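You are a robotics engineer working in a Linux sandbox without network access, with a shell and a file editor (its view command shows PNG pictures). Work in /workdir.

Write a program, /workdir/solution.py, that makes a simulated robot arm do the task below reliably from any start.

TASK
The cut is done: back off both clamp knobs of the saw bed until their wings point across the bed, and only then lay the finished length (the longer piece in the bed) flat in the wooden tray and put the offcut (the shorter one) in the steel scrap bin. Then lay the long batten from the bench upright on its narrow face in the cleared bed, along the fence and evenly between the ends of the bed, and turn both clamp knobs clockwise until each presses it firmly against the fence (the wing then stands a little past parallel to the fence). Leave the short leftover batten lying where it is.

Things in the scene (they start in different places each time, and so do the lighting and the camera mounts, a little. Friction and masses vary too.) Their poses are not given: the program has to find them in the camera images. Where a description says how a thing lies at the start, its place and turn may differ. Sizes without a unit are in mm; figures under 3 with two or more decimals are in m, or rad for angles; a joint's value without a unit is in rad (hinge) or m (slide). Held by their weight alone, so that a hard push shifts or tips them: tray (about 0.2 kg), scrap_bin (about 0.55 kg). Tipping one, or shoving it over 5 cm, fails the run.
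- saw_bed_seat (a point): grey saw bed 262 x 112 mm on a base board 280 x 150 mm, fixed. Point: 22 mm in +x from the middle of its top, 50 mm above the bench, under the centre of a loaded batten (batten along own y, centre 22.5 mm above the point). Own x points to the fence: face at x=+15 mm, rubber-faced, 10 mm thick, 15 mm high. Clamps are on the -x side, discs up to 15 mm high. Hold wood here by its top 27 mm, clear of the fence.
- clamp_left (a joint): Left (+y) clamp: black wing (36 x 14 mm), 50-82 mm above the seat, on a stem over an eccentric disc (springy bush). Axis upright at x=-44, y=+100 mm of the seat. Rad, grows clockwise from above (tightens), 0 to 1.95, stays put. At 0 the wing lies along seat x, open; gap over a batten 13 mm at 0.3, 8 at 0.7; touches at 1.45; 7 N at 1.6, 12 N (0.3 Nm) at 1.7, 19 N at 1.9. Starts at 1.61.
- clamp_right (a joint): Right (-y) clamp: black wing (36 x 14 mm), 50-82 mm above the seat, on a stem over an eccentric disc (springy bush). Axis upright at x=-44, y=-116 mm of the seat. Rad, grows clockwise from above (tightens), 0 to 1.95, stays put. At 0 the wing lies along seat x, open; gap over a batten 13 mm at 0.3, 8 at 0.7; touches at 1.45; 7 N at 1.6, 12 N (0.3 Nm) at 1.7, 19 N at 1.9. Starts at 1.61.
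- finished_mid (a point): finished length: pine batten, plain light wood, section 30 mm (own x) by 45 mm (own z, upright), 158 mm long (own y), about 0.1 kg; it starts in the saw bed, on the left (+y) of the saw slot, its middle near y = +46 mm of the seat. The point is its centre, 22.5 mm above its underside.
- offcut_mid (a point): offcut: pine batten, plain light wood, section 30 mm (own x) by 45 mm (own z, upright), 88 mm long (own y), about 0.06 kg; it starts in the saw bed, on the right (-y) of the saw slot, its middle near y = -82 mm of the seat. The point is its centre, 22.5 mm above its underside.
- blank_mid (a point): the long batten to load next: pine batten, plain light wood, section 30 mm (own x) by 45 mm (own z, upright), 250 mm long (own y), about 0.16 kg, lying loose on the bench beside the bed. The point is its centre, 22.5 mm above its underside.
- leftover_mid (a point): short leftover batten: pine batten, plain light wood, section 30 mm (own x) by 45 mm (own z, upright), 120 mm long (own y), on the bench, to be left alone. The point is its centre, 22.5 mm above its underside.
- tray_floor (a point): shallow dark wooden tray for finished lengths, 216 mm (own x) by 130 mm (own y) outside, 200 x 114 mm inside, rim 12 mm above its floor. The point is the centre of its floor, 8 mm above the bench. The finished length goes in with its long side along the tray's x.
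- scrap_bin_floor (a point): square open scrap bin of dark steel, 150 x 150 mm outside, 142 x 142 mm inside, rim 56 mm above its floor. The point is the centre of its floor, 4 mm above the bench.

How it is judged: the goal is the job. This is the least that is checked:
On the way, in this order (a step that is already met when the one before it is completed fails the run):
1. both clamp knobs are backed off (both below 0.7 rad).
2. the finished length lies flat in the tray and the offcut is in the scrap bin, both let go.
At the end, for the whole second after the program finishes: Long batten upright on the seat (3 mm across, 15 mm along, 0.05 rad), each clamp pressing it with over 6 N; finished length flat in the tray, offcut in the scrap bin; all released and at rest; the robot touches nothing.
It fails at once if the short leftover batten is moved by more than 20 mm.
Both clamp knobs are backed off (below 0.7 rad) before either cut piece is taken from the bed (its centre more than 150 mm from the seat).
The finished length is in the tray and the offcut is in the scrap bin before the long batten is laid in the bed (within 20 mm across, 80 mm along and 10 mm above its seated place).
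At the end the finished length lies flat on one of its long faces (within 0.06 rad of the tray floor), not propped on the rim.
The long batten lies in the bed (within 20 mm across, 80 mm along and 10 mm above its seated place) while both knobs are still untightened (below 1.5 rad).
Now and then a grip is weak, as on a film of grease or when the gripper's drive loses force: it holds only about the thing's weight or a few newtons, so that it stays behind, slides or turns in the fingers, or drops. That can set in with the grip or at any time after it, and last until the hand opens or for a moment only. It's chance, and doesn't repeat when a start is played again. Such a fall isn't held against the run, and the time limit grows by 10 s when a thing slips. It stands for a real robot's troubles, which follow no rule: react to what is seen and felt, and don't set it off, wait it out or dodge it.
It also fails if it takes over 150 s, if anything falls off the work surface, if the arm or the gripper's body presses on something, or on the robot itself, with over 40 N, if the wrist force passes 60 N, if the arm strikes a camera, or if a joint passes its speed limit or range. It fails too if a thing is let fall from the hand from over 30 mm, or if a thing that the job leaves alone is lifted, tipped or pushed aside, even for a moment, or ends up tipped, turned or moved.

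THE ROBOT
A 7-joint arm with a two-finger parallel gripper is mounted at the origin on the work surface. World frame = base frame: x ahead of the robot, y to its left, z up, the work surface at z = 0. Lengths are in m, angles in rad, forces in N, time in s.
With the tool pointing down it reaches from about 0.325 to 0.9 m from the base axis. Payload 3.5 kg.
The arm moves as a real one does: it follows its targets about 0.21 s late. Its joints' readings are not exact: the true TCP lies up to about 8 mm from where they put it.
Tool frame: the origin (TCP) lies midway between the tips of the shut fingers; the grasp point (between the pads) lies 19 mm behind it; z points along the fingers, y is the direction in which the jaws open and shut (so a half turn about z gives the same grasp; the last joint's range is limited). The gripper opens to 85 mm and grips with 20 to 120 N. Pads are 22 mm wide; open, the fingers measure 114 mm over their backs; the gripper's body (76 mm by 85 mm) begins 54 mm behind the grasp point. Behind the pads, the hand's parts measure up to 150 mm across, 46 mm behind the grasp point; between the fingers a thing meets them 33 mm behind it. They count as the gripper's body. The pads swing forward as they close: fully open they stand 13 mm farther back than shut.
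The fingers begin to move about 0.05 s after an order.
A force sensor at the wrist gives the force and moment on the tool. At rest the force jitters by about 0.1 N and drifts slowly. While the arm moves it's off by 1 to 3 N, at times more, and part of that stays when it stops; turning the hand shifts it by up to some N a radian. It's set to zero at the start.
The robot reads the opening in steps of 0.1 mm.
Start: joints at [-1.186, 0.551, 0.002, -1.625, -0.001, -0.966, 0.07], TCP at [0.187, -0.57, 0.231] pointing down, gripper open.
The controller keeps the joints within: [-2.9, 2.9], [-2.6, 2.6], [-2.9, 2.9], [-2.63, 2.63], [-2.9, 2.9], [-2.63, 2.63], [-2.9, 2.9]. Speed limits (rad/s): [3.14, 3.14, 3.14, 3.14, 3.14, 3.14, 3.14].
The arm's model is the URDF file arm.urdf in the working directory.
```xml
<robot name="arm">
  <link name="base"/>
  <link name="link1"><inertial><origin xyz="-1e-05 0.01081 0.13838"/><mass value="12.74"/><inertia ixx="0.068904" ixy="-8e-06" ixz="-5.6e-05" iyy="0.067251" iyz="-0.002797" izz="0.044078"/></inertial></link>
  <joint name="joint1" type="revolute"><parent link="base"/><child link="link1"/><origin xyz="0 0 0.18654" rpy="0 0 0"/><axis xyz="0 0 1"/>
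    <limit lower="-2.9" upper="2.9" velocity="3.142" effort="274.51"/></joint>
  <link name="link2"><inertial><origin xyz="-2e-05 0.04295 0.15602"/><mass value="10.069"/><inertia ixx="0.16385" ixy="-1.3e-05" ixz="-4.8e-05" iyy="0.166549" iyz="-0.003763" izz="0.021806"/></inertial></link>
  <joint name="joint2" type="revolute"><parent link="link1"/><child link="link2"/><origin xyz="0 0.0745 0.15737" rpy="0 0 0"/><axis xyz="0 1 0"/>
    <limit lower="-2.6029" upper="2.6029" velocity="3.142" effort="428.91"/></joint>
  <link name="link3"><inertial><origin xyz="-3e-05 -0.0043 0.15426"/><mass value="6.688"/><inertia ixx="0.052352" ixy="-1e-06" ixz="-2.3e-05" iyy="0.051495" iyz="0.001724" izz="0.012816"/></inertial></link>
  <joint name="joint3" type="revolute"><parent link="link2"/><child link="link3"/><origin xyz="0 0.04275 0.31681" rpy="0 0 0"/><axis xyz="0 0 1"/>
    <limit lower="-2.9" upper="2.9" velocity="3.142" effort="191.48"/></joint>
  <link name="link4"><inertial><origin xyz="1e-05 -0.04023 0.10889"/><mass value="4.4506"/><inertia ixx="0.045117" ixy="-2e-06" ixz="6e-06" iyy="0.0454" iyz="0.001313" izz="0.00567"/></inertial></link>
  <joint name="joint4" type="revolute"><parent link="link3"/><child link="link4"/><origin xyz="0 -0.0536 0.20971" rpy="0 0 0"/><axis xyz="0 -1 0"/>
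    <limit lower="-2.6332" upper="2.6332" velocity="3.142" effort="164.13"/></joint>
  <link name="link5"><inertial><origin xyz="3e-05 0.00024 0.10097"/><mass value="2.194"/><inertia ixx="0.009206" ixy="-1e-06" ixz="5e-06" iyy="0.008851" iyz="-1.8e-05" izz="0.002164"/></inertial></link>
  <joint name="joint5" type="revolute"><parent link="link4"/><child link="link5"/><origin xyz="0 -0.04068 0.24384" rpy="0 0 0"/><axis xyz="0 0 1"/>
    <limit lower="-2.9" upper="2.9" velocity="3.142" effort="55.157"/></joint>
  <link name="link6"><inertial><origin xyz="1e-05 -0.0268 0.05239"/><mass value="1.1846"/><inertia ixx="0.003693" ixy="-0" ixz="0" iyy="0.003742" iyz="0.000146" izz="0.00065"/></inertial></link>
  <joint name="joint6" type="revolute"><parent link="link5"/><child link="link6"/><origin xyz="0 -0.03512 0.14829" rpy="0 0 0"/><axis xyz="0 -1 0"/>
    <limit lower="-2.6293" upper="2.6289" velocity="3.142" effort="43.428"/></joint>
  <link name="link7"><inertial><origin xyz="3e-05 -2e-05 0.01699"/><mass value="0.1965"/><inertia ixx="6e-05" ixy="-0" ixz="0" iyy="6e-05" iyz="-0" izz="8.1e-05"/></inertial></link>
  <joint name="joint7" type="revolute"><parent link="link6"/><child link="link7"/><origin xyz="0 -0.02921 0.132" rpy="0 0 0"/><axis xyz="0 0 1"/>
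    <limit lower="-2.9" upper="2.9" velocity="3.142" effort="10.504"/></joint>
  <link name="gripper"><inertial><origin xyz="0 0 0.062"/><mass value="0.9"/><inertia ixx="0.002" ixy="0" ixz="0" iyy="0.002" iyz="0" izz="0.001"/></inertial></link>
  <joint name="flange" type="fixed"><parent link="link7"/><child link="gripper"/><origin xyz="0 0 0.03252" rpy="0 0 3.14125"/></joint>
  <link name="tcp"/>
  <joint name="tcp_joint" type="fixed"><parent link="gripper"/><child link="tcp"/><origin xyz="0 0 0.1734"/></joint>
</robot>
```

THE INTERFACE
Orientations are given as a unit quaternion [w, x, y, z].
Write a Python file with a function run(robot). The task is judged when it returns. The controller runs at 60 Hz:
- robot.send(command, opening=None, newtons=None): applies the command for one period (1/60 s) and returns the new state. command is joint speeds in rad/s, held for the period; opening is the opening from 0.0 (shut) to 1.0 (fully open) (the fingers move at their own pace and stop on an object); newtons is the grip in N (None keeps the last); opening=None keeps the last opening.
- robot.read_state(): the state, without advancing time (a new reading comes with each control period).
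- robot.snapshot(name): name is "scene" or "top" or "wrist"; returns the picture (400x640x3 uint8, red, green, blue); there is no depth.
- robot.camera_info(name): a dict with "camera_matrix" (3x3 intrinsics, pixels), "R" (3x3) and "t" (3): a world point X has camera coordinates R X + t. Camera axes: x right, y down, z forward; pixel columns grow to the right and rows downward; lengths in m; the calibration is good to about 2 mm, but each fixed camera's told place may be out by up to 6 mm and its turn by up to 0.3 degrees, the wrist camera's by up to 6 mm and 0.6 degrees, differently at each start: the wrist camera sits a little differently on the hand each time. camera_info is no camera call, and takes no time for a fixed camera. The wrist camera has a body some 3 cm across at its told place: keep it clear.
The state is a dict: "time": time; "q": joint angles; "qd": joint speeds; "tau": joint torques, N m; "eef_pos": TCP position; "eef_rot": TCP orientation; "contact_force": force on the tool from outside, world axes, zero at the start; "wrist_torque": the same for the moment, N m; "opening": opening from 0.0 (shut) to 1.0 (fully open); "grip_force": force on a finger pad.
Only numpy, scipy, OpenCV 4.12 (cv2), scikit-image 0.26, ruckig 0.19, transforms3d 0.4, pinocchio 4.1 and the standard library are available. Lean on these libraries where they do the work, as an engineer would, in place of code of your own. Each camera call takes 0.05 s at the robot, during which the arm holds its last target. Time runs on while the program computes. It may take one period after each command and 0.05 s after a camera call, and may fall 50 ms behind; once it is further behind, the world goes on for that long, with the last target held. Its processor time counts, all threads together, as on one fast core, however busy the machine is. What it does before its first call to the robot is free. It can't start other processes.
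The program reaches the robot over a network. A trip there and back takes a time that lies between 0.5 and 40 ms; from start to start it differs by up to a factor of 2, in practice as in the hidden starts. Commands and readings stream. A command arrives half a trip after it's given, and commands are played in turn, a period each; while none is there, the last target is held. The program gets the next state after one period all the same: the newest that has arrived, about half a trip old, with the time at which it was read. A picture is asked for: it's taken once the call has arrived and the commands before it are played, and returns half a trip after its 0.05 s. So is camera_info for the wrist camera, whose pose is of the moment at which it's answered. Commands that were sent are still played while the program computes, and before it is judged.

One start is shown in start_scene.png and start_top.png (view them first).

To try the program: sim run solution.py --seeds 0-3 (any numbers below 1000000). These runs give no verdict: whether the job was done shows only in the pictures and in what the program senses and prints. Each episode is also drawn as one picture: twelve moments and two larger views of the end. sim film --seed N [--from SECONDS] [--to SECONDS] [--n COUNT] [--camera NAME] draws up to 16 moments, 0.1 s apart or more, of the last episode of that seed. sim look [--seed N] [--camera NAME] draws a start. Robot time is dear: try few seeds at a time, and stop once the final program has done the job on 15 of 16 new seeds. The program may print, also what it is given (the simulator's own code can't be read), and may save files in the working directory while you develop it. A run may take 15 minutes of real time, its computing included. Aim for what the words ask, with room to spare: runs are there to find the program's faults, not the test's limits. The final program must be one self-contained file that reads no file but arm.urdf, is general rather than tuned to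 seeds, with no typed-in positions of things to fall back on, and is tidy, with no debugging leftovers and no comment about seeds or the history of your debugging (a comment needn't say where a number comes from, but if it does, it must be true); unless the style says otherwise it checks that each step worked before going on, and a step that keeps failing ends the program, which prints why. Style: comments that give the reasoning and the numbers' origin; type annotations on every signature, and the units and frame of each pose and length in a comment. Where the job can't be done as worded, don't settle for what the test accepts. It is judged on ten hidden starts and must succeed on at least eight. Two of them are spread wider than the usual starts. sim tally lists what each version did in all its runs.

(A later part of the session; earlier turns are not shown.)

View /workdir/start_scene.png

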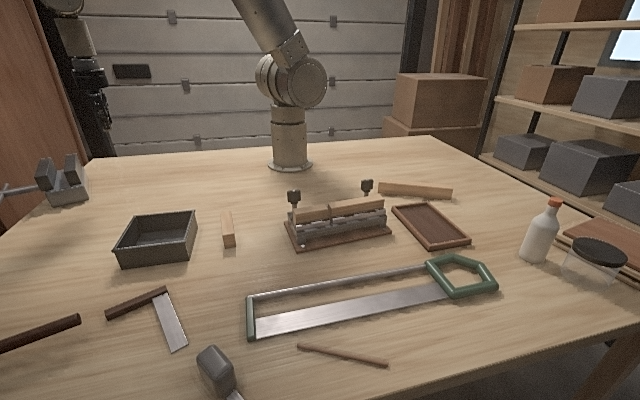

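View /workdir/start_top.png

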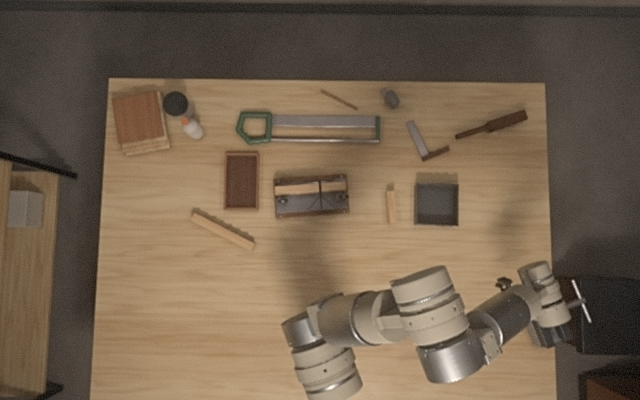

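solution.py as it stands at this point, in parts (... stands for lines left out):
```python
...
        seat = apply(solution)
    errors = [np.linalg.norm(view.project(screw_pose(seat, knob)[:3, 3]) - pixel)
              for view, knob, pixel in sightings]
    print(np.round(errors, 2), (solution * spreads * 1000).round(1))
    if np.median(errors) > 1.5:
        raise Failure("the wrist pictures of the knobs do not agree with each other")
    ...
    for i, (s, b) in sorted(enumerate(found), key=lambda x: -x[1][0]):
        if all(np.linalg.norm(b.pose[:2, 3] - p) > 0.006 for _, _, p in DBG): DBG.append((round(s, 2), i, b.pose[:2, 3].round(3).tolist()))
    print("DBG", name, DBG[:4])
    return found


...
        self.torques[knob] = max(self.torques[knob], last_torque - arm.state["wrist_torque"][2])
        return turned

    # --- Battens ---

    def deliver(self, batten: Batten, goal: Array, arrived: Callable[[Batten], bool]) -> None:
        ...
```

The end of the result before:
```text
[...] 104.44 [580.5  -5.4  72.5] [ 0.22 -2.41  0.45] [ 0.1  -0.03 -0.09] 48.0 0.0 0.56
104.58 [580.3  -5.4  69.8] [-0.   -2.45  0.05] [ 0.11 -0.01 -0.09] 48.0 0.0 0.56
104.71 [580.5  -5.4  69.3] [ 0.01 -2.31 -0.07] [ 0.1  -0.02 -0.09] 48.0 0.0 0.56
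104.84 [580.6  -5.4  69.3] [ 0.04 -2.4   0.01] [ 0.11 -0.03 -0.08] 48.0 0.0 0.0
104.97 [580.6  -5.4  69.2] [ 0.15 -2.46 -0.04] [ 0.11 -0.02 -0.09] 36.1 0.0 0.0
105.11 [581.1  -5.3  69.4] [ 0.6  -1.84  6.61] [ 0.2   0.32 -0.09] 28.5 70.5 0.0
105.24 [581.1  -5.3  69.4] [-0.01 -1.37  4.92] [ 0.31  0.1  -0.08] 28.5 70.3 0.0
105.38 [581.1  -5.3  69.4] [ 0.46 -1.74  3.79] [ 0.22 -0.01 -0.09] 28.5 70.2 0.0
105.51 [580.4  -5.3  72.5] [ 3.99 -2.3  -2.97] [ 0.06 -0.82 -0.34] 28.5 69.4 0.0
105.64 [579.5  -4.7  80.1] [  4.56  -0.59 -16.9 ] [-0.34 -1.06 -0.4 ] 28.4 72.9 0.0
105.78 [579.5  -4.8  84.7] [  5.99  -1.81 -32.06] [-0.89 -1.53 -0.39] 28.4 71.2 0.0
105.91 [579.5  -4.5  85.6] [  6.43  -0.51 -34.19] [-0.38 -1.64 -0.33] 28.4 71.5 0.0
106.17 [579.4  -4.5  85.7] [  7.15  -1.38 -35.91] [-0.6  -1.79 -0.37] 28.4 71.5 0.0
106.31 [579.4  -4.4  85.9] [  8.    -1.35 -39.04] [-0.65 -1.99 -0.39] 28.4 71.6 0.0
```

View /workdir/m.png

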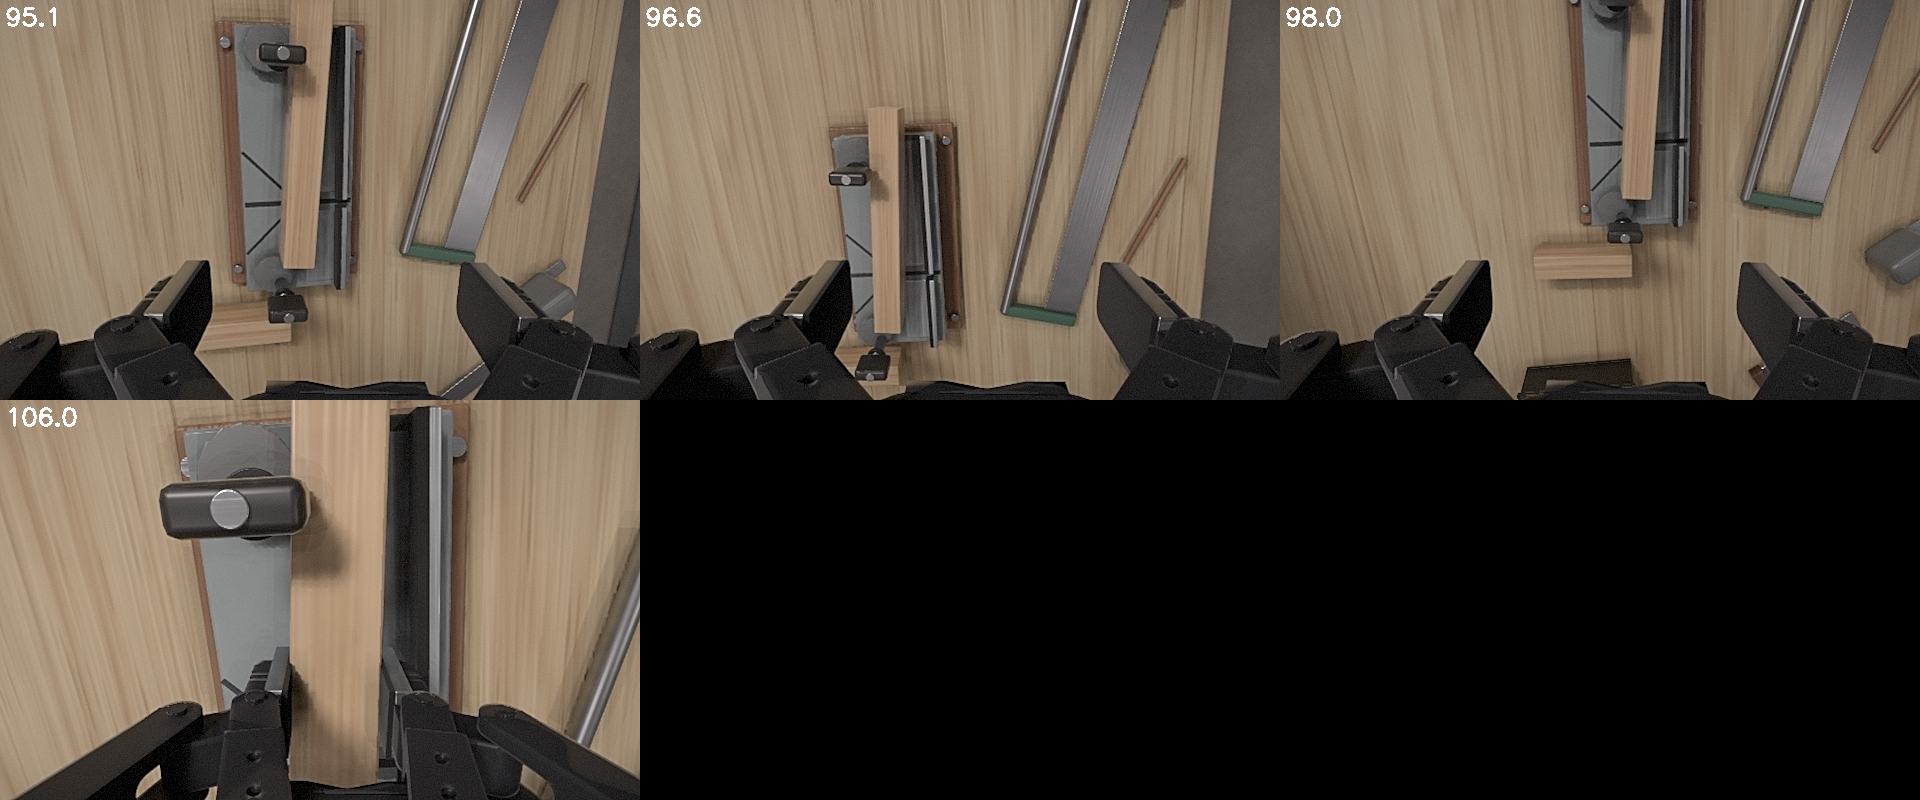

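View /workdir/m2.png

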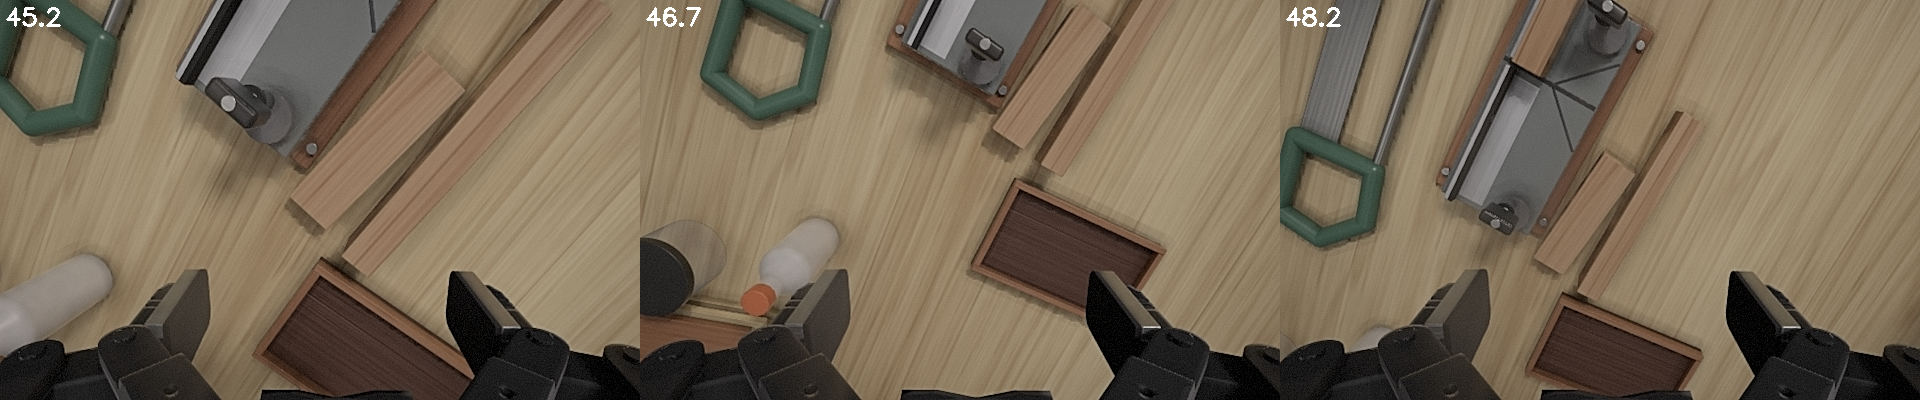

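```bash
cd /workdir; cp solution.py dev/solution_dbg.py; python3 - <<'E'
exec(open('dev/ed.py').read())
import re
rep("    DBG = []","    return found","")
s=''.join(l for l in s.splitlines(True) if 'DBG' not in l and 'print(np.round(errors' not in l)
save()
E
n=$(grep -n "^# Battens, and room" solution.py | cut -d: -f1); sed -n "$((n-1)),\$p" solution.py | head -330; python3 -c "import scipy; print(scipy.__version__)"
```

```bash
cd /workdir; sed -n 286,432p solution.py; echo ......; n=$(grep -n "    # --- Battens ---" solution.py | cut -d: -f1); sed -n "$((n-70)),\$p" solution.py
```

```text
# ---------------------------------------------------------------------------------------------
# Battens, and room for the hand around them.
# ---------------------------------------------------------------------------------------------
Box = tuple[Array, Sequence[float]]  # pose of the centre (world, m) and size (m)

GRIP_DEPTH = 0.024  # m of a batten between the pads: 3 mm short of what the fence allows
PLAY = 0.018  # m by which the fingers open beyond a batten; neighbours may be 2 cm away


@dataclass
class Batten:
    """A batten as it lies. Own y runs along it, own z leaves the face that is most nearly up."""

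    name: str
    length: float  # m
    pose: Array  # of its centre; world, m
    width: float = WIDTH  # m along own x; swapped with the height when it lies on a wide face
    height: float = HEIGHT  # m along own z

    def edges(self) -> Array:
        """Its edges in its own frame (m)."""
        return box_edges((self.width, self.length), -self.height / 2, self.height / 2)

    def box(self) -> Box:
        """The room it takes (world, m)."""
        return self.pose, (self.width, self.length, self.height)

    def ends(self) -> Array:
        """The centres of its two end faces (world, m)."""
        return transform(self.pose, [(0, -self.length / 2, 0), (0, self.length / 2, 0)])

    def lowest(self) -> Array:
        """Its lowest corner (world, m)."""
        points = transform(self.pose, self.edges()[:, 0])
        return points[points[:, 2].argmin()]

    def spine(self) -> Array:
        """Points along its centre line (world, m)."""
        return np.linspace(*self.ends(), 9)

    def pine(self, views: Sequence[View]) -> float:
        """The share of its top face that has the colour of pine in the views."""
        spots = transform(self.pose, [(x * self.width, y * self.length, self.height / 2)
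                                      for x in (-0.3, 0, 0.3) for y in np.linspace(-0.45, 0.45, 12)])
        shares = []
        for view in views:
            column, row = np.round(view.project(spots[view.shows(spots)])).astype(int).T
            shares += list(pine_share(view.colour[row, column]))
        return float(np.mean(shares)) if shares else 0.0


def walls(pose: Array, outside: Sequence[float], inside: Sequence[float], rim: float) -> list[Box]:
    """The four walls of a container at a pose (world, on the bench); sizes in m."""
    x, y = np.add(outside, inside) / 4
    thick = (outside[0] - inside[0]) / 2
    return [(pose @ pose_at(sign * x, 0, rim / 2), (thick, outside[1], rim)) for sign in (1, -1)] + [
        (pose @ pose_at(0, sign * y, rim / 2), (outside[0], thick, rim)) for sign in (1, -1)]


def hand_outline(gap: float) -> Array:
    """Points (tool frame, m) on the outside of the hand with its pads a gap (m) apart, from the
    description's sizes: pads, backs of the fingers, knuckles, body."""
    knuckle = 0.075 - 0.35 * (STROKE - gap)  # they fold in more slowly than the pads do
    profile = np.array([(0.011, gap / 2, 0), (0.011, gap / 2 + 0.010, 0),
                        (0.013, gap / 2 + 0.0145, -0.035), (0.019, knuckle, -0.065),
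                        (0.019, knuckle, -0.073), (0.038, 0.043, -0.073), (0.038, 0, -0.073)])
    line = np.linspace(profile[:-1], profile[1:], 5).reshape(-1, 3)
    return np.concatenate([line * (x, y, 1) for x in (-1, 0, 1) for y in (-1, 1)])


def clearance(points: Array, boxes: Sequence[Box]) -> float:
    """The least distance (m) from world points (m) to the boxes; negative inside one."""
    beyond = np.array([np.abs((points - pose[:3, 3]) @ pose[:3, :3]) - np.divide(size, 2)
                       for pose, size in boxes])
    return float((np.linalg.norm(beyond.clip(0), axis=2) + beyond.max(axis=2).clip(None, 0)).min())


def battens_on_bench(name: str, length: float, views: Sequence[View],
                     bench: BenchMap) -> list[tuple[float, Batten]]:
    """Places on the free bench where an upright batten of a length (m) may be, with their support."""
    def bare(pose: Array) -> bool:
        """Whether a batten at this pose (world, m) would lie clear of other things."""
        return bench.is_bare(pose, (WIDTH + 0.02, length))

    found = []
    for top in top_faces(views, pose_at(0.53, 0, HEIGHT), (0.6, 1.3), (WIDTH, length), 40, bare):
        batten = Batten(name, length, top @ pose_at(0, 0, -HEIGHT / 2))
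        batten.pose, support = fit(batten.edges(), batten.pose, views, (0.008, 0.02, 0, 0, 0, 0.06), (1.5, 1.0, 1.0))
        if bare(batten.pose):
            found.append((support, batten))
    return found


def fallen_batten(batten: Batten, views: Sequence[View], middle: Array, side: float,
                  others: Sequence[Box], floor: Callable[[Array], float]) -> tuple[float, Batten]:
    """The best supported way for a batten to lie in a square of a side (m) around a pose (world, on
    the bench) without being inside another thing, and that support. Floor gives the height (m) of
    the surface under a world point (m)."""
    def apart(trial: Batten) -> bool:
        """Whether nearly all of the centre line is in the open."""
        return np.sort([clearance(point[None], others) for point in trial.spine()])[2] > 0.004

    found = [(0.0, batten)]
    # Its underside is on the bench or in a container, or propped halfway, or as high as the bed.
    for (width, height), base in itertools.product(((WIDTH, HEIGHT), (HEIGHT, WIDTH)),
                                                   (0.003, 0.027, SEAT_Z)):
        def under(top: Array) -> Batten:
            """The batten whose top face has this pose (world, m)."""
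            return replace(batten, pose=top @ pose_at(0, 0, -height / 2), width=width, height=height)

        tops = top_faces(views, middle @ pose_at(0, 0, base + height), (side, side),
                         (width, batten.length), 10, lambda pose: apart(under(pose)))
        for rank, trial in enumerate(map(under, tops)):
            if rank < 3:
                pose, support = fit_freely(trial.edges(), trial.pose, views,
                                           (0.015, 0.03, 0.016, 0.45, 0.3, 0.15))
                # Six free degrees of freedom find more chance matches than three.
                found.append((0.85 * support, replace(trial, pose=pose)))
            level = floor(trial.pose[:3, 3])
            if abs(level - base) < 0.01:
                trial.pose[2, 3] = level + height / 2
                trial.pose, support = fit(trial.edges(), trial.pose, views,
                                          (0.009, 0.02, 0, 0, 0, 0.07), (2.0, 1.0, 1.0))
                found.append((support, trial))
    found = [(support * trial.pine(views), trial) for support, trial in found if apart(trial)]
    return max(found, key=itemgetter(0), default=(0.0, batten))


# ---------------------------------------------------------------------------------------------
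# The job.
# ---------------------------------------------------------------------------------------------
TRIES = 5  # of any one step
CARRY_Z = SEAT_Z + WING_TOP + 0.018  # m, underside of a carried batten: over the knobs
TRAVEL_Z = CARRY_Z + HEIGHT - GRIP_DEPTH  # m, of the TCP between places
FENCE_GAP = 0.005  # m, kept while a batten is lowered into the bed; 15 mm are free
KNOB_START = 1.61  # rad
KNOB_OPEN = 0.05  # rad: across the bed, just short of the end stop at 0
KNOB_TIGHT = 1.78  # rad: about 15 N, midway between 7 N at 1.6 and the end stop at 1.95


class Job:
    """What is known about the scene, and the steps of the job."""

    def __init__(self, robot: Any) -> None:
        self.arm = Arm(robot)
        self.wings = dict.fromkeys(KNOBS, KNOB_START)  # rad, as last seen or left
        self.torques = dict.fromkeys(KNOBS, 0.0)  # N m, most that ended a clockwise turn
        info = robot.camera_info("top")
        top = View(robot.snapshot("top"), np.array(info["camera_matrix"]), camera_pose(info))
        self.survey(top)

    def report(self, text: str) -> None:
        """Print a line of progress."""
        print(f"{self.arm.state['time']:5.1f} s  {text}")

    # --- Finding things ---

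    def survey(self, top: View) -> None:
        """Find the fixtures roughly in the top view, calibrate the wrist camera on the knobs, and
        measure everything with it, so that all poses (world, m) share the arm's own errors."""
        arm = self.arm
        rough_seat = find_fixtures(BenchMap(top))[0]
        # Four overlapping pictures from 0.56 m cover what the arm can reach in front of it.
        shots = []
        for y in (-0.42, -0.14, 0.14, 0.42):
            arm.move(arm.aim(np.array([0.53, y, 0]), 0.56, -np.pi / 2))
            shots.append(arm.look())
            if len(shots) == 1:
                arm.adopt_readings()  # before its first move the arm sags below its target
        # Turning the hand shows the camera's offset across the tool, leaning it the one along it.
        between_knobs = transform(rough_seat, (*np.mean(list(KNOBS.values()), axis=0), SCREW_Z))
        for heading, lean in ((-1.4, (0.35, 0)), (-0.3, (0, 0.15)), (0.3, (0, -0.15)), (1.4, (-0.35, 0))):
            arm.move(arm.aim(between_knobs, 0.31, yaw_of(rough_seat) + heading, lean))
            shots.append(arm.look())
        self.seat = calibrate(arm, shots, rough_seat)
        arm.adopt_readings()
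        views = [view for view, _ in shots]

        top.pose[:3, 3] += (self.seat - rough_seat)[:3, 3]
        bench = BenchMap(top)
        _, tray, scrap_bin = find_fixtures(bench)
        self.tray, tray_support = fit(TRAY_EDGES, tray, views[:4], on_plane(0.02, 0.12))
        self.bin, bin_support = fit(BIN_EDGES, scrap_bin, views[:4], on_plane(0.02, 0.12))
        if min(tray_support, bin_support) < 0.5:
            raise Failure("the wrist camera does not confirm the tray and the bin")
        self.finished = Batten("finished length", FINISHED_LENGTH,
                               self.seat @ pose_at(0, FINISHED_Y, HEIGHT / 2))
        self.offcut = Batten("offcut", OFFCUT_LENGTH, self.seat @ pose_at(0, OFFCUT_Y, HEIGHT / 2))
        wood = [wood_only(view) for view in views[:4]]
        # Either batten's model fits the other one in part, so the two are chosen together.
        pairs = [(long_support + short_support, long, short)
                 for (long_support, long), (short_support, short) in itertools.product(
                     battens_on_bench("long batten", BLANK_LENGTH, wood, bench),
                     battens_on_bench("leftover", LEFTOVER_LENGTH, wood, bench))
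                 if clearance(short.spine(), [long.box()]) > 0.01]
        if not pairs:
            raise Failure("the two battens on the bench do not show")
        _, self.blank, self.leftover = max(pairs, key=lambda pair: pair[0])
        self.battens = [self.finished, self.offcut, self.blank, self.leftover]

    def locate(self, batten: Batten, after_mishap: bool = False) -> None:
        """Measure a batten's pose afresh. One picture will do if it lies just as expected. But one
        picture can pass a wide face off as a top and a side, so any doubt leads to a search."""
        arm, centre = self.arm, batten.pose[:3, 3]
        arm.open_to(STROKE)
        # Leaning 0.2 rad about the batten shows a side face as well as the top. The hand keeps to
        # the robot's side, where no fence hides that face, unless it would be too near the base.
        along = pose_at(0, 0, 0, yaw_of(batten.pose))[:2, 1]
        inwards = -np.sign(centre[:2] @ (along[1], -along[0])) * np.sign(np.hypot(*centre[:2]) - 0.44)
        heading = arm.heading_for(centre, yaw_of(batten.pose) + np.pi / 2)
        self.travel(arm.aim(centre, 0.28 + 0.4 * batten.length, heading, 0.2 * inwards * along))
        views = [arm.look()[0]]
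        pose, support = fit(batten.edges(), batten.pose, views, (0.012, 0.02, 0, 0, 0, 0.1))
        pine = replace(batten, pose=pose).pine(views)
        aside = abs(transform(np.linalg.inv(batten.pose), pose[:3, 3])[0])
        if support > 0.55 and pine > 0.8 and aside < 0.007 and not after_mishap:
            batten.pose = pose
        else:
            self.search(batten, views)

    def search(self, batten: Batten, views: list[View]) -> None:
        """Find a batten that may have fallen, on whichever long face and on top of whatever, around
        its last known pose. The views already taken are added to."""
        arm, last = self.arm, batten.pose[:3, 3].copy()
        bearing = np.arctan2(last[1], last[0])
        spot = pose_at(0, 0, 0, bearing) @ pose_at(np.clip(np.hypot(*last[:2]), 0.47, 0.63), 0)
        for aside in (0.08, -0.2):  # m; the second round looks farther afield
            for sign in (1, -1):
                point = transform(spot, (0.06 * sign, aside * sign, 0))
                self.travel(arm.aim(point, 0.5, arm.heading_for(point, bearing + np.pi / 2)))
                views.append(arm.look()[0])
            # What fell may have pushed the tray or the bin.
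            tray, support = fit(TRAY_EDGES, self.tray, views, on_plane(0.02, 0.12))
            self.tray = tray if support > 0.7 else self.tray
            scrap_bin, support = fit(BIN_EDGES, self.bin, views, on_plane(0.02, 0.12))
            self.bin = scrap_bin if support > 0.7 else self.bin
            support, found = fallen_batten(batten, views, pose_at(*last[:2]), 0.4 + 1.5 * abs(aside),
                                           self.obstacles(batten), self.floor)
            if support > 0.5:
                batten.pose, batten.width, batten.height = found.pose, found.width, found.height
                self.report(f"the {batten.name} is found {np.linalg.norm((found.pose[:3, 3] - last)[:2]):.3f} m"
                            " from where it was expected")
                return
        raise Failure(f"the {batten.name} cannot be found")

    def floor(self, point: Array) -> float:
        """The height (m) of the surface that a thing dropped at a world point (m) lands on."""
        for pose, size, level in ((self.seat @ pose_at(BED_MID_X, 0), BED_SIZE, SEAT_Z),
                                  (self.tray, TRAY_INSIDE, TRAY_FLOOR),
                                  (self.bin, BIN_INSIDE, BIN_FLOOR)):
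            if np.all(np.abs(transform(np.linalg.inv(pose), point)[:2]) < np.divide(size, 2)):
                return level
        return 0.0

    def obstacles(self, besides: Batten) -> list[Box]:
        """Boxes (world, m) around what the hand must not touch while it handles one batten."""
        seat = self.seat
        boxes = [(pose_at(0.5, 0, -0.05), (2, 2, 0.1)),  # the bench
                 (seat @ pose_at(BED_MID_X, 0, 0.008 - SEAT_Z), (*BOARD_SIZE, 0.016)),
                 (seat @ pose_at(BED_MID_X, 0, -SEAT_Z / 2), (*BED_SIZE, SEAT_Z)),
                 (seat @ pose_at(0.020, 0, 0), (0.010, BED_SIZE[1], 0.030))]  # the fence
        for knob, (x, y) in KNOBS.items():
            boxes += [(seat @ pose_at(x, y, WING_TOP - WING_SIZE[2] / 2, -self.wings[knob]), WING_SIZE),
                      (seat @ pose_at(x, y, 0.025), (0.022, 0.022, 0.05))]  # the stem
        return (boxes + walls(self.tray, TRAY_SIZE, TRAY_INSIDE, TRAY_RIM)
                + walls(self.bin, BIN_SIZE, BIN_INSIDE, BIN_RIM)
                + [other.box() for other in self.battens if other is not besides])

    # --- Moving about ---

    def rise(self) -> None:
        """Go straight up to the travelling height, if below it."""
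        if self.arm.place[2] < TRAVEL_Z - 0.001:
            self.arm.move(np.r_[self.arm.place[:2], TRAVEL_Z, self.arm.place[3:]], 0.25)

    def travel(self, place: Array) -> None:
        """Take the empty hand to a hand place at or above the travelling height."""
        self.rise()
        self.arm.move(np.r_[place[:2], max(place[2], TRAVEL_Z), place[3:]])

    # --- Knobs ---

    def set_knob(self, knob: str, target: float) -> None:
        """Turn a knob until it is seen to stand at the target angle (rad)."""
        axis = self.inspect_knob(knob, target)
        for _ in range(TRIES):
            turned = self.twist(knob, axis, target)
            axis = self.inspect_knob(knob, target)
            # A wing that stayed flat between the pads stands as the hand does, so the picture, which
            # glare can put 0.15 rad out, then only has to agree roughly.
            if abs(self.wings[knob] - target) < (0.2 if turned else 0.05):
                self.report(f"the {knob} knob is seen at {self.wings[knob]:.2f} rad")
                return
        raise Failure(f"the {knob} knob stays at {self.wings[knob]:.2f} rad, not {target}")

    def wing_heading(self, knob: str, target: float) -> float:
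        """The heading (rad) along a knob's wing from which it can be turned to the target."""
        return self.arm.heading_for(screw_pose(self.seat, knob)[:3, 3],
                                    yaw_of(self.seat) - self.wings[knob], self.wings[knob] - target)

    def inspect_knob(self, knob: str, target: float) -> Array:
        """Look at a knob from above, note its angle, and return the top of its axis (world, m)."""
        arm, head = self.arm, screw_pose(self.seat, knob)
        arm.open_to(0.05)
        # The wing's rounded long sides show 11.5 to 13 mm apart in the plane of the screw head.
        sides = np.concatenate([box_edges((0.031, width), 0, 0)[[1, 3]]
                                for width in (0.0115, 0.0122, 0.0129)])
        angles = np.arange(-0.2, 2.15, 0.01)
        for _ in range(3):
            self.travel(hand_at(head[:3, 3] + (0, 0, 0.04), self.wing_heading(knob, target)))
            view = arm.look()[0]
            axis = find_screw(view, head, 0.005)
            if axis is None:  # in bad light; the calibration alone was seen to be good to 1 mm
                axis = head[:3, 3]
            poses = np.array([pose_at(*axis, yaw_of(head) - angle) for angle in angles])
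            expected = self.wings[knob]
            match = EdgeMatch(sides, pose_at(*axis, yaw_of(head) - expected), [view], 1.0)
            self.wings[knob] = float(angles[match.score(poses).argmax()])
            if abs(self.wings[knob] - expected) < 0.3:  # else look again, from along the wing
                return axis
        raise Failure(f"the {knob} knob cannot be made out")

    def twist(self, knob: str, axis: Array, target: float) -> bool:
        """Grip a knob's wing under the top of its axis (world, m) and turn it towards the target
        (rad). Returns False if it gave up: the wing prised the fingers apart or the forces grew."""
        arm = self.arm
        heading = self.wing_heading(knob, target)
        # 20 mm of the wing between the pads leaves the tips 17 mm above a batten in the bed.
        grip = hand_at(axis - (0, 0, 0.021), heading)
        arm.open_to(0.036)
1.16.1
```

```text
            layer[inside] = 0

    def is_bare(self, pose: Array, size: Sequence[float]) -> bool:
        """Whether a rectangle (world pose, size in m) holds next to nothing but light wood."""
        spots = np.dstack(np.meshgrid(np.linspace(-0.5, 0.5, 9), np.linspace(-0.5, 0.5, 21))) * size
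        cells = (spots @ pose[:2, :2].T + pose[:2, 3] - self.xy[0, 0]) / self.CELL
        return cv2.remap(np.float32(self.occupied), np.float32(cells), None, cv2.INTER_NEAREST,
                         borderValue=1).mean() < 0.12

    def search(self, pattern: Sequence[tuple[Array, Sequence[Patch]]],
               period: float) -> tuple[Array, float]:
        """Best pose (world, m, on the bench) and score of a pattern: layers, each with patches whose
        weighted means add up to the score. It repeats after turning by period (rad)."""
        axis = np.arange(-36, 37) * self.CELL

        def best_at(yaw: float) -> tuple[Array, float]:
            """Best pose (world, m) and score with the pattern turned by yaw (rad)."""
            x = np.cos(yaw) * axis + np.sin(yaw) * axis[:, None]
            y = -np.sin(yaw) * axis + np.cos(yaw) * axis[:, None]
            score = 0.0
            for layer, rectangles in pattern:
                kernel = np.zeros(x.shape, np.float32)
                for weight, size, shift in rectangles:
                    mask = (np.abs(x - shift) < size[0] / 2) & (np.abs(y) < size[1] / 2)
                    kernel += weight * mask / mask.sum()
                score = score + cv2.filter2D(layer, -1, kernel)
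            peak = np.unravel_index(np.where(self.free, score, -np.inf).argmax(), score.shape)
            return pose_at(*self.xy[peak], 0, yaw), float(score[peak])

        rough = max(map(best_at, np.arange(0, period, 0.1)), key=itemgetter(1))[0]
        return max(map(best_at, yaw_of(rough) + np.linspace(-0.06, 0.06, 7)), key=itemgetter(1))

    def find_patch(self, layer: Array, size: Sequence[float], period: float) -> tuple[Array, float]:
        """Like search, for one rectangle (m) that stands out from a 2 cm band around it."""
        outer = np.add(size, 0.04)
        share = np.prod(size) / np.prod(outer)
        patches = [(1 / (1 - share), size, 0.0), (-1 / (1 - share), outer, 0.0)]
        return self.search([(layer, patches)], period)


def find_fixtures(bench: BenchMap) -> tuple[Array, Array, Array]:
    """Rough poses (world, m) of the seat, the tray and the bin."""
    # From above, going towards the fence: brown board, grey bed, pale wood, dark fence and board.
    # The grey strip must also end where the bed does, which a saw blade's does not.
    seat, bed_score = bench.search(
        [(bench.brown, [(0.7, (0.016, 0.27), -0.088)]),
         (bench.grey, [(2.0, (0.058, 0.255), -0.046), (-1.0, (0.058, 0.34), -0.046),
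                       (-0.7, (0.024, 0.24), 0.002)]),
         (bench.dark, [(-0.3, (0.020, 0.27), -0.115), (-0.7, (0.024, 0.24), 0.002),
                       (0.7, (0.026, 0.27), 0.036), (-0.3, (0.020, 0.27), 0.075)])], 2 * np.pi)
    bench.take(seat @ pose_at(BED_MID_X, 0), np.add(BOARD_SIZE, 0.01))
    steel = np.maximum(bench.grey, bench.dark * (1 - bench.brown))
    scrap_bin, bin_score = bench.find_patch(steel, BIN_SIZE, np.pi / 2)
    bench.take(scrap_bin, np.add(BIN_SIZE, 0.01))
    tray, tray_score = bench.find_patch(bench.brown, TRAY_SIZE, np.pi)
    bench.take(tray, TRAY_SIZE)
    # Sample pictures scored at least 1.7, 0.5 and 0.5.
    if bed_score < 1.0 or bin_score < 0.25 or tray_score < 0.2:
        raise Failure("the top camera does not show the saw bed, the bin and the tray")
    return seat @ pose_at(0, 0, SEAT_Z), tray, scrap_bin


def top_faces(views: Sequence[View], area: Array, size: Sequence[float], face: Sequence[float],
              count: int, allowed: Callable[[Array], bool]) -> list[Array]:
    """Allowed poses (world, m), best first, where the views show the most of a level, pine-coloured
    face (width, length; m) in the plane of the area's pose, within size (m) around it."""
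    cell = 0.005  # m
    # One mosaic of gradients for all views: edges in that plane coincide, the bench's grain blurs.
    mosaic, cover = 0.0, 1e-3
    for view in views:
        colour = view.rectify(cv2.GaussianBlur(view.colour, (0, 0), 1.5), area, size, cell)
        seen = cv2.erode(view.rectify(view.usable, area, size, cell), None)[..., None]
        steps = [cv2.Sobel(colour * view.EDGE_WEIGHTS, -1, dx, 1 - dx, ksize=1) for dx in (1, 0)]
        limit = 1 / np.sqrt(1 + sum(step**2 for step in steps).sum(axis=2, keepdims=True) / 0.25**2)
        mosaic = mosaic + seen * np.dstack([steps[0] * limit, steps[1] * limit, pine_share(colour)])
        cover = cover + seen
    mosaic = np.float32(mosaic / cover)
    n = round(np.hypot(*size) / cell) | 1
    half = [round(extent / 2 / cell) for extent in face]
    middle = (np.array(mosaic.shape[1::-1]) - 1) / 2
    found = []
    for yaw in np.arange(0, np.pi, 0.07):
        turn = pose_at(0, 0, 0, yaw)[:2, :2]
        warp = np.c_[turn, middle - turn @ [n // 2, n // 2]]
        *across, pine = (cv2.warpAffine(layer, warp, (n, n), flags=cv2.INTER_LINEAR | cv2.WARP_INVERSE_MAP)
                         for layer in (*(cv2.transform(mosaic[..., :6], np.kron(axis, np.eye(3)))
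                                         for axis in turn.T), mosaic[..., 6]))
        score = 0.0
        for axis, run in enumerate(((1, 2 * half[1] - 1), (2 * half[0] - 1, 1))):
            step = np.abs(cv2.blur(across[axis], run))
            step /= np.median(step[::4, ::4][pine[::4, ::4] > 0.5], axis=0) + NOISE_STEP / 3
            strength = np.log1p(np.sqrt(cv2.transform(step * step, np.ones((1, 3)))) / 2)
            pair = [np.roll(strength, sign * half[axis], 1 - axis) for sign in (1, -1)]
            score = score + np.sqrt(pair[0] * pair[1]) / 2  # needs both opposite edges
        score *= cv2.blur(pine, (2 * half[0] - 1, 2 * half[1] - 1)) ** 3
        peaks = (score == cv2.dilate(score, np.ones((11, 5)))) & (score > max(0.1, score.max() / 3))
        found += [(float(score[row, column]), yaw, column - n // 2, row - n // 2)
                  for row, column in np.argwhere(peaks)]
    best: list[Array] = []
    for _, yaw, column, row in sorted(found, reverse=True):
        pose = area @ pose_at(0, 0, 0, yaw) @ pose_at(column * cell, row * cell)
        if all(np.linalg.norm(pose[:2, 3] - other[:2, 3]) > 0.012 for other in best) and allowed(pose):
            best.append(pose)
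        if len(best) == count:
            break
    return best


def pine_share(colour: Array) -> Array:
    """1 where a View's colour could be pine (the bench passes too), 0 on steel, black and brown.
    Lit pine measured about 4.9, 0.19 and 0.22 in the three channels."""
    light, red, yellow = np.moveaxis(colour, -1, 0)
    return (np.clip((red + yellow - 0.20) / 0.1, 0, 1) * np.clip((light - 4.0) / 0.25, 0, 1)
            * np.clip((red - 0.03) / 0.05, 0, 1) * np.clip((0.62 * yellow + 0.2 - red) / 0.06, 0, 1))


def wood_only(view: View) -> View:
    """The view with everything within 4 pixels of steel, black or dark brown masked out, so that
    tools and fixtures cannot lend their edges to a batten on the bench."""
    colour = cv2.GaussianBlur(view.colour, (0, 0), 1.0)
    colour[..., 0] += 0.6  # a batten's shaded side is this much darker than pine_share allows
    foreign = cv2.morphologyEx(np.uint8(pine_share(colour) < 0.15), cv2.MORPH_OPEN, np.ones((3, 3)))
    foreign = cv2.dilate(foreign, np.ones((9, 9)))
    return View(view.rgb, view.intrinsics, view.pose, view.usable * (1 - foreign))


# ---------------------------------------------------------------------------------------------
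# The arm. A hand place is [x, y, z, heading, lean x, lean y]: the TCP (world, m), the heading of
# the tool's x axis, where the camera sits, and a lean as a world rotation vector (rad).
# ---------------------------------------------------------------------------------------------
PERIOD = 1 / 60  # s
STROKE = 0.085  # m, full opening
FEEL_SPEED = 0.03  # m/s; the arm's lag was measured to add about 1 N per mm/s to a hard contact
UP = np.array([0, 0, 1.0, 0, 0, 0])  # a rise of 1 m, as a change of hand place
GRIP_FORCE = 70.0  # N; across a 22 mm pad it gives several times the knobs' 0.3 N m


def hand_at(point: Array | Sequence[float], heading: float,
            lean: Sequence[float] = (0.0, 0.0)) -> Array:
    """The hand place with the TCP at a point (world, m); heading and lean in rad."""
    return np.r_[point, heading, lean]


def hand_pose(place: Array) -> Array:
    """The TCP's pose (world, m) at a hand place."""
    pose = pose_at(*place[:4]) @ np.diag([1.0, -1, -1, 1])
    pose[:3, :3] = pin.exp3(np.array([place[4], place[5], 0.0])) @ pose[:3, :3]
......
                return
        raise Failure(f"the {knob} knob stays at {self.wings[knob]:.2f} rad, not {target}")

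    def wing_heading(self, knob: str, target: float) -> float:
        """The heading (rad) along a knob's wing from which it can be turned to the target."""
        return self.arm.heading_for(screw_pose(self.seat, knob)[:3, 3],
                                    yaw_of(self.seat) - self.wings[knob], self.wings[knob] - target)

    def inspect_knob(self, knob: str, target: float) -> Array:
        """Look at a knob from above, note its angle, and return the top of its axis (world, m)."""
        arm, head = self.arm, screw_pose(self.seat, knob)
        arm.open_to(0.05)
        # The wing's rounded long sides show 11.5 to 13 mm apart in the plane of the screw head.
        sides = np.concatenate([box_edges((0.031, width), 0, 0)[[1, 3]]
                                for width in (0.0115, 0.0122, 0.0129)])
        angles = np.arange(-0.2, 2.15, 0.01)
        for _ in range(3):
            self.travel(hand_at(head[:3, 3] + (0, 0, 0.04), self.wing_heading(knob, target)))
            view = arm.look()[0]
            axis = find_screw(view, head, 0.005)
            if axis is None:  # in bad light; the calibration alone was seen to be good to 1 mm
                axis = head[:3, 3]
            poses = np.array([pose_at(*axis, yaw_of(head) - angle) for angle in angles])
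            expected = self.wings[knob]
            match = EdgeMatch(sides, pose_at(*axis, yaw_of(head) - expected), [view], 1.0)
            self.wings[knob] = float(angles[match.score(poses).argmax()])
            if abs(self.wings[knob] - expected) < 0.3:  # else look again, from along the wing
                return axis
        raise Failure(f"the {knob} knob cannot be made out")

    def twist(self, knob: str, axis: Array, target: float) -> bool:
        """Grip a knob's wing under the top of its axis (world, m) and turn it towards the target
        (rad). Returns False if it gave up: the wing prised the fingers apart or the forces grew."""
        arm = self.arm
        heading = self.wing_heading(knob, target)
        # 20 mm of the wing between the pads leaves the tips 17 mm above a batten in the bed.
        grip = hand_at(axis - (0, 0, 0.021), heading)
        arm.open_to(0.036)
        arm.move(hand_at(axis + (0, 0, 0.005), heading), 0.2)
        if arm.feel(grip, FEEL_SPEED, 10.0):
            self.report(f"the fingers met something on the way to the {knob} knob")
            return False
        force, torque = arm.force(), arm.state["wrist_torque"][2]
        arm.open_to(0.0)
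        arm.await_fingers()

        def in_trouble() -> bool:
            """Whether the pads are off the wing's faces, or the hand strains (m, N, N m). Pressed
            on a thing, the pads read 1.5 mm less than its size."""
            return bool(abs(arm.gap() + 0.0015 - WING_SIZE[1]) > 0.002
                        or np.linalg.norm(arm.force() - force) > 30
                        or abs(arm.state["wrist_torque"][2] - torque) > 1.2)

        grip[3] += self.wings[knob] - target  # the angle grows clockwise, the heading against it
        turned = arm.move(grip, spin=1.2, until=in_trouble)
        last_torque = arm.state["wrist_torque"][2]  # the arm, running late, is still turning
        if turned:
            arm.settle()
            turned = not in_trouble()
        else:
            arm.halt()
        if not turned:
            self.report(f"the grip on the {knob} knob did not hold")
        self.wings[knob] -= arm.place[3] - heading
        arm.open_to(0.036)
        arm.await_fingers()
        # The sensor's zero depends on the heading, so it is taken now, with the fingers open.
        self.torques[knob] = max(self.torques[knob], last_torque - arm.state["wrist_torque"][2])
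        return turned

    # --- Battens ---

    def deliver(self, batten: Batten, goal: Array, arrived: Callable[[Batten], bool]) -> None:
        """Move a batten until it is seen to have arrived. Goal: the pose (world, m) on the surface
        under its centre, with y along it. However a try ends, the hand is empty and the batten's
        pose is the best guess of where it lies."""
        self.locate(batten)
        for _ in range(TRIES):
            if arrived(batten):
                break
            if batten is self.blank and batten.width != WIDTH:
                went_well = self.stand_up(batten)
            else:
                went_well = self.transfer(batten, goal)
            self.locate(batten, after_mishap=not went_well)
        if not arrived(batten):
            raise Failure(f"the {batten.name} is not in place after {TRIES} tries")
        self.report(f"the {batten.name} is seen in place")

    def choose_grip(self, batten: Batten, depth: float) -> Array:
        """The upright hand place for a grip across a batten, as near its middle and as near a depth
        (m) below its top as the things around it allow. The batten's frame is turned to match."""
        heading = self.arm.heading_for(batten.pose[:3, 3], yaw_of(batten.pose) + np.pi / 2)
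        if np.cos(heading - yaw_of(batten.pose) - np.pi / 2) < 0:
            batten.pose = batten.pose @ pose_at(0, 0, 0, np.pi)
        boxes, outline = self.obstacles(batten), hand_outline(batten.width + PLAY)
        depth, most = min(depth, batten.height - 0.008), min(0.05, batten.length / 2 - 0.015)
        options = []
        for shift, lack in itertools.product(np.linspace(-most, most, 21), (0.0, 0.2, 0.4)):
            spot = transform(batten.pose, (0, shift, batten.height / 2 - depth * (1 - lack)))
            # Room beyond 10 mm is worth nothing, and the tips need 4 mm less under them. A millimetre
            # of room outweighs 17 mm off centre.
            hand = transform(hand_pose(hand_at(spot + (0, 0, 0.004), heading)), outline)
            worth = min(0.010, clearance(hand, boxes)) - 0.06 * abs(shift) - 0.6 * depth * lack
            options.append((worth, hand_at(spot, heading), shift, lack))
        return max(options, key=itemgetter(0))[1]

    def holds(self, batten: Batten) -> bool:
        """Whether the fingers stand as far apart as the batten is wide."""
        return abs(self.arm.gap() - batten.width) < 0.005

    def sits_right(self, batten: Batten, held: Array) -> bool:
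        """Whether a batten still has its pose in the tool frame (m). It can sink or pitch between
        the pads, which the width and taper of its top face show."""
        view, pose = self.arm.look()[0], self.arm.tcp() @ held
        view.usable[:355] = 1  # the top face lies in front of the fingers
        # The camera sees from 15 mm behind the grip to 75 mm ahead of it. Rounded edges make the
        # face look 0.7 mm narrower than it is.
        gripped = np.linalg.inv(held)[1, 3]
        cuts = np.linspace(gripped - 0.015, min(gripped + 0.075, batten.length / 2 - 0.003), 5)
        sides = np.concatenate([box_edges((batten.width - 0.0007, end - start), 0, batten.height / 2,
                                          (0, (start + end) / 2))[[0, 2]]
                                for start, end in itertools.pairwise(cuts)])
        seen, _ = fit_freely(sides, pose, [view], (0.0015, 0, 0.015, 0.35, 0, 0.01))
        unmoved, _ = fit_freely(sides, pose, [view], (0.0015, 0, 0.002, 0.02, 0, 0.01))
        slip = np.linalg.inv(pose) @ seen
        gain = np.diff(EdgeMatch(sides, pose, [view], 1.0).score(np.array([unmoved, seen])))[0]
        # Grain and shadows can suggest a slip, but then it hardly fits better than none.
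        large = slip[2, 3] < -0.008 or abs(slip[2, 1]) * batten.length / 2 > 0.013
        return self.holds(batten) and not (large and gain > 0.05)

    def pick(self, batten: Batten, depth: float) -> Array | None:
        """Grip a batten a depth (m) below its top and lift it over everything. Returns its pose in
        the tool frame (m), or None if it is not in the hand."""
        arm, grip = self.arm, self.choose_grip(batten, depth)
        arm.open_to(batten.width + PLAY)
        self.travel(grip)
        arm.move(grip + (depth + 0.012) * UP, 0.25)
        arm.settle()
        if arm.feel(grip, FEEL_SPEED, 8.0):
            self.report(f"the fingers met something on the way to the {batten.name}")
            return None
        held = np.linalg.inv(hand_pose(grip)) @ batten.pose
        # A propped batten shifts as the pads close on it, so its picture would say nothing.
        propped = batten.pose[2, 2] < np.cos(0.1)
        for _ in range(3):
            arm.open_to(0.0)
            arm.await_fingers()
            if not self.holds(batten):
                break
            # A first check from 2 cm up, where a fall is harmless.
            arm.move(grip + 0.02 * UP, 0.1)
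            square = propped or self.sits_right(batten, held)
            if square and arm.state["grip_force"] > GRIP_FORCE / 2:
                lifted = grip + max(0.05, CARRY_Z - batten.lowest()[2]) * UP
                return held if self.carry(batten, held, lifted, 0.25) else None
            if self.holds(batten):
                arm.feel(grip, 0.02, 6.0)
            if not square:
                break
            self.report(f"the grip on the {batten.name} is weak: gripping again")
            arm.open_to(batten.width + PLAY)
            arm.await_fingers()
        self.report(f"the grip on the {batten.name} did not hold")
        self.let_go(batten.width + PLAY)
        return None

    def carry(self, batten: Batten, held: Array, place: Array, speed: float) -> bool:
        """Take a batten, held at a pose in the tool frame (m), to a hand place at speed (m/s).
        Returns False if it fell on the way."""
        if self.arm.move(place, speed, 1.2, until=lambda: not self.holds(batten)):
            return True
        self.report(f"the {batten.name} fell out of the hand")
        fell_from = self.arm.tcp() @ held
        batten.pose = pose_at(*fell_from[:2, 3], self.floor(fell_from[:3, 3]) + batten.height / 2,
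                              yaw_of(fell_from))
        self.arm.brake()
        return False

    def transfer(self, batten: Batten, goal: Array) -> bool:
        """One try at picking a batten up and laying it on a goal pose (world, m). Returns whether
        it stayed in the hand until it was let go."""
        arm, held = self.arm, self.pick(batten, GRIP_DEPTH)
        if held is None:
            return False
        heading = arm.heading_for(goal[:3, 3], yaw_of(goal) + np.pi / 2)
        laid = pose_at(*goal[:3, 3], heading - np.pi / 2) @ pose_at(0, 0, batten.height / 2)
        rest = hand_at((laid @ np.linalg.inv(held))[:3, 3], heading)
        above = np.r_[rest[:2], arm.place[2], rest[3:]]
        if not self.carry(batten, held, above, 0.3):
            return False
        # A batten that hangs askew could touch down anywhere, so it goes all the way by feel.
        if self.sits_right(batten, held) and -held[2, 2] > np.cos(0.1):
            if not self.carry(batten, held, rest + 0.035 * UP, 0.2):
                return False
            arm.settle()
        else:
            self.report(f"the {batten.name} is not square in the fingers")
        self.lay_down(batten, rest)
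        laid[:2, 3] = (arm.tcp() @ held)[:2, 3]
        batten.pose = laid
        kept = self.holds(batten)
        self.let_go(batten.width + PLAY)
        return kept

    def lay_down(self, batten: Batten, rest: Array) -> None:
        """Lower a held batten by feel to the hand place at which it should just rest."""
        arm, free = self.arm, self.arm.force()
        if self.holds(batten) and not arm.feel(rest + 0.007 * UP, FEEL_SPEED, 8.0) and self.holds(batten):
            arm.feel(rest - 0.006 * UP, 0.012, 4.0)
        if self.holds(batten) and arm.place[2] > rest[2] + 0.004:
            # It met the surface early. If that was with one end, the lightest grip lets it swivel
            # flat as the hand goes on, so that it does not fall when let go.
            arm.newtons = 20.0
            arm.wait(0.3)
            arm.feel(rest - 0.004 * UP, 0.02, 10.0, free)
        if self.holds(batten) and batten is self.blank:
            # Slide it up to the fence, so that the clamps need not drag it there.
            arm.move(arm.place + 0.0005 * UP, 0.05)
            arm.feel(arm.place + np.r_[self.seat[:3, 0], 0, 0, 0] * (FENCE_GAP + 0.0015), 0.01, 5.0)

    def stand_up(self, batten: Batten) -> bool:
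        """One try at turning a batten that fell on a wide face back onto a narrow one: tilt it past
        its balance, stand it on its edge on a bare part of the bench, and let it settle.
        Returns whether it got that far."""
        self.report(f"the {batten.name} lies on a wide face and must be stood up")
        # It balances at atan(45 / 30) = 0.98 rad. Much past that the hand would reach the bench, and
        # it is held by only 9 mm to keep the lower finger off it too.
        arm, tilt, held = self.arm, 1.12, self.pick(batten, 0.009)
        if held is None:
            return False
        # It is laid pointing at the base, off to the side, with the hand leaning away from the work:
        # sideways leans keep the wrist far from its singularity.
        side = np.copysign(1, arm.place[1])
        spots = [pose_at(0, 0, 0, side * bearing) @ pose_at(0.5, 0) for bearing in (0.9, 1.1, 1.3)]
        things = self.obstacles(batten)[1:]
        spot = max(spots, key=lambda pose: min(0.1, clearance(
            transform(pose, corners((batten.length, 0.3), 0.03, (0, 0.1 * side))), things)))
        upright = hand_at((*spot[:2, 3], arm.place[2]), yaw_of(spot))
        tilted = hand_at((*spot[:2, 3], 0.07), yaw_of(spot), -side * tilt * spot[:2, 0])
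        if not (self.carry(batten, held, upright, 0.3) and self.carry(batten, held, tilted, 0.2)):
            return False
        arm.settle()
        edge = replace(batten, pose=hand_pose(tilted) @ held).lowest()
        rest = tilted - edge[2] * UP
        if not arm.feel(rest + 0.007 * UP, FEEL_SPEED, 8.0):
            arm.feel(rest - 0.006 * UP, 0.012, 3.0)
        self.let_go(batten.width + 0.004)
        centre = transform(np.linalg.inv(spot), [(hand_pose(tilted) @ held)[:3, 3], edge])
        batten.pose = spot @ pose_at(centre[0, 0], centre[1, 1] + side * WIDTH / 2, HEIGHT / 2, np.pi / 2)
        batten.width, batten.height = WIDTH, HEIGHT
        return True

    def let_go(self, gap: float) -> None:
        """Open the fingers to a gap (m) and withdraw, along them first if the hand leans."""
        arm = self.arm
        arm.open_to(gap)
        arm.await_fingers()
        arm.newtons = GRIP_FORCE
        if np.hypot(*arm.place[4:]) > 0.1:
            arm.move(np.r_[transform(hand_pose(arm.place), (0, 0, -0.04)), arm.place[3:]], 0.05)
        self.rise()

    def in_tray(self, batten: Batten) -> bool:
        """Whether a batten lies flat on the tray's floor, along the tray and off its rim."""
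        ends = transform(np.linalg.inv(self.tray), batten.ends())
        return bool(np.all(np.abs(ends[:, :2]) + (0.002, batten.width / 2) < np.divide(TRAY_INSIDE, 2))
                    and np.all(np.abs(ends[:, 2] - TRAY_FLOOR - batten.height / 2) < 0.007)
                    and abs(ends[0, 1] - ends[1, 1]) < 0.04)

    def in_bin(self, batten: Batten) -> bool:
        """Whether a batten lies inside the bin, below its rim."""
        ends = transform(np.linalg.inv(self.bin), batten.ends())
        return bool(np.all(np.abs(ends[:, :2]) < np.divide(BIN_INSIDE, 2))
                    and np.all(ends[:, 2] < BIN_RIM - 0.015))

    def in_bed(self, batten: Batten) -> bool:
        """Whether a batten stands on the seat, centred to half of the 15 mm allowed, and within
        4 mm of the fence, which the clamps close."""
        ends = transform(np.linalg.inv(self.seat), batten.ends()) - (0, 0, HEIGHT / 2)
        return bool(batten.width == WIDTH and np.all(np.abs(ends[:, ::2]) < (0.004, 0.006))
                    and abs(ends[:, 1].mean()) < 0.0075)

    def work(self) -> None:
        """The steps of the job, in their order."""
        for knob in KNOBS:
            self.set_knob(knob, KNOB_OPEN)
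        self.deliver(self.finished, self.tray @ pose_at(0, 0, TRAY_FLOOR, np.pi / 2), self.in_tray)
        # Of the bin's two axes, the one nearer the bed's spares the hand a turn.
        along_bed = yaw_of(self.seat) + wrap(yaw_of(self.bin) - yaw_of(self.seat), np.pi / 2)
        self.deliver(self.offcut, pose_at(*self.bin[:2, 3], BIN_FLOOR, along_bed), self.in_bin)
        self.deliver(self.blank, self.seat @ pose_at(-FENCE_GAP, 0), self.in_bed)
        for knob in KNOBS:
            self.set_knob(knob, KNOB_TIGHT)
        self.locate(self.blank)
        if not self.in_bed(self.blank):
            raise Failure("the long batten shifted as it was clamped")
        # A knob was measured to take about 0.1 N m when free and 0.25 N m on the batten.
        torques = ", ".join(f"{knob} {torque:.2f} N m" for knob, torque in self.torques.items())
        if min(self.torques.values()) < 0.16:
            raise Failure(f"a clamp does not seem to press the batten ({torques})")
        self.report(f"done; the knobs were tightened with {torques}")


def run(robot: Any) -> None:
    """Do the job, or stop and print why not."""
    try:
        Job(robot).work()
    except Failure as failure:
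        print(f"Stopped: {failure}.")
```

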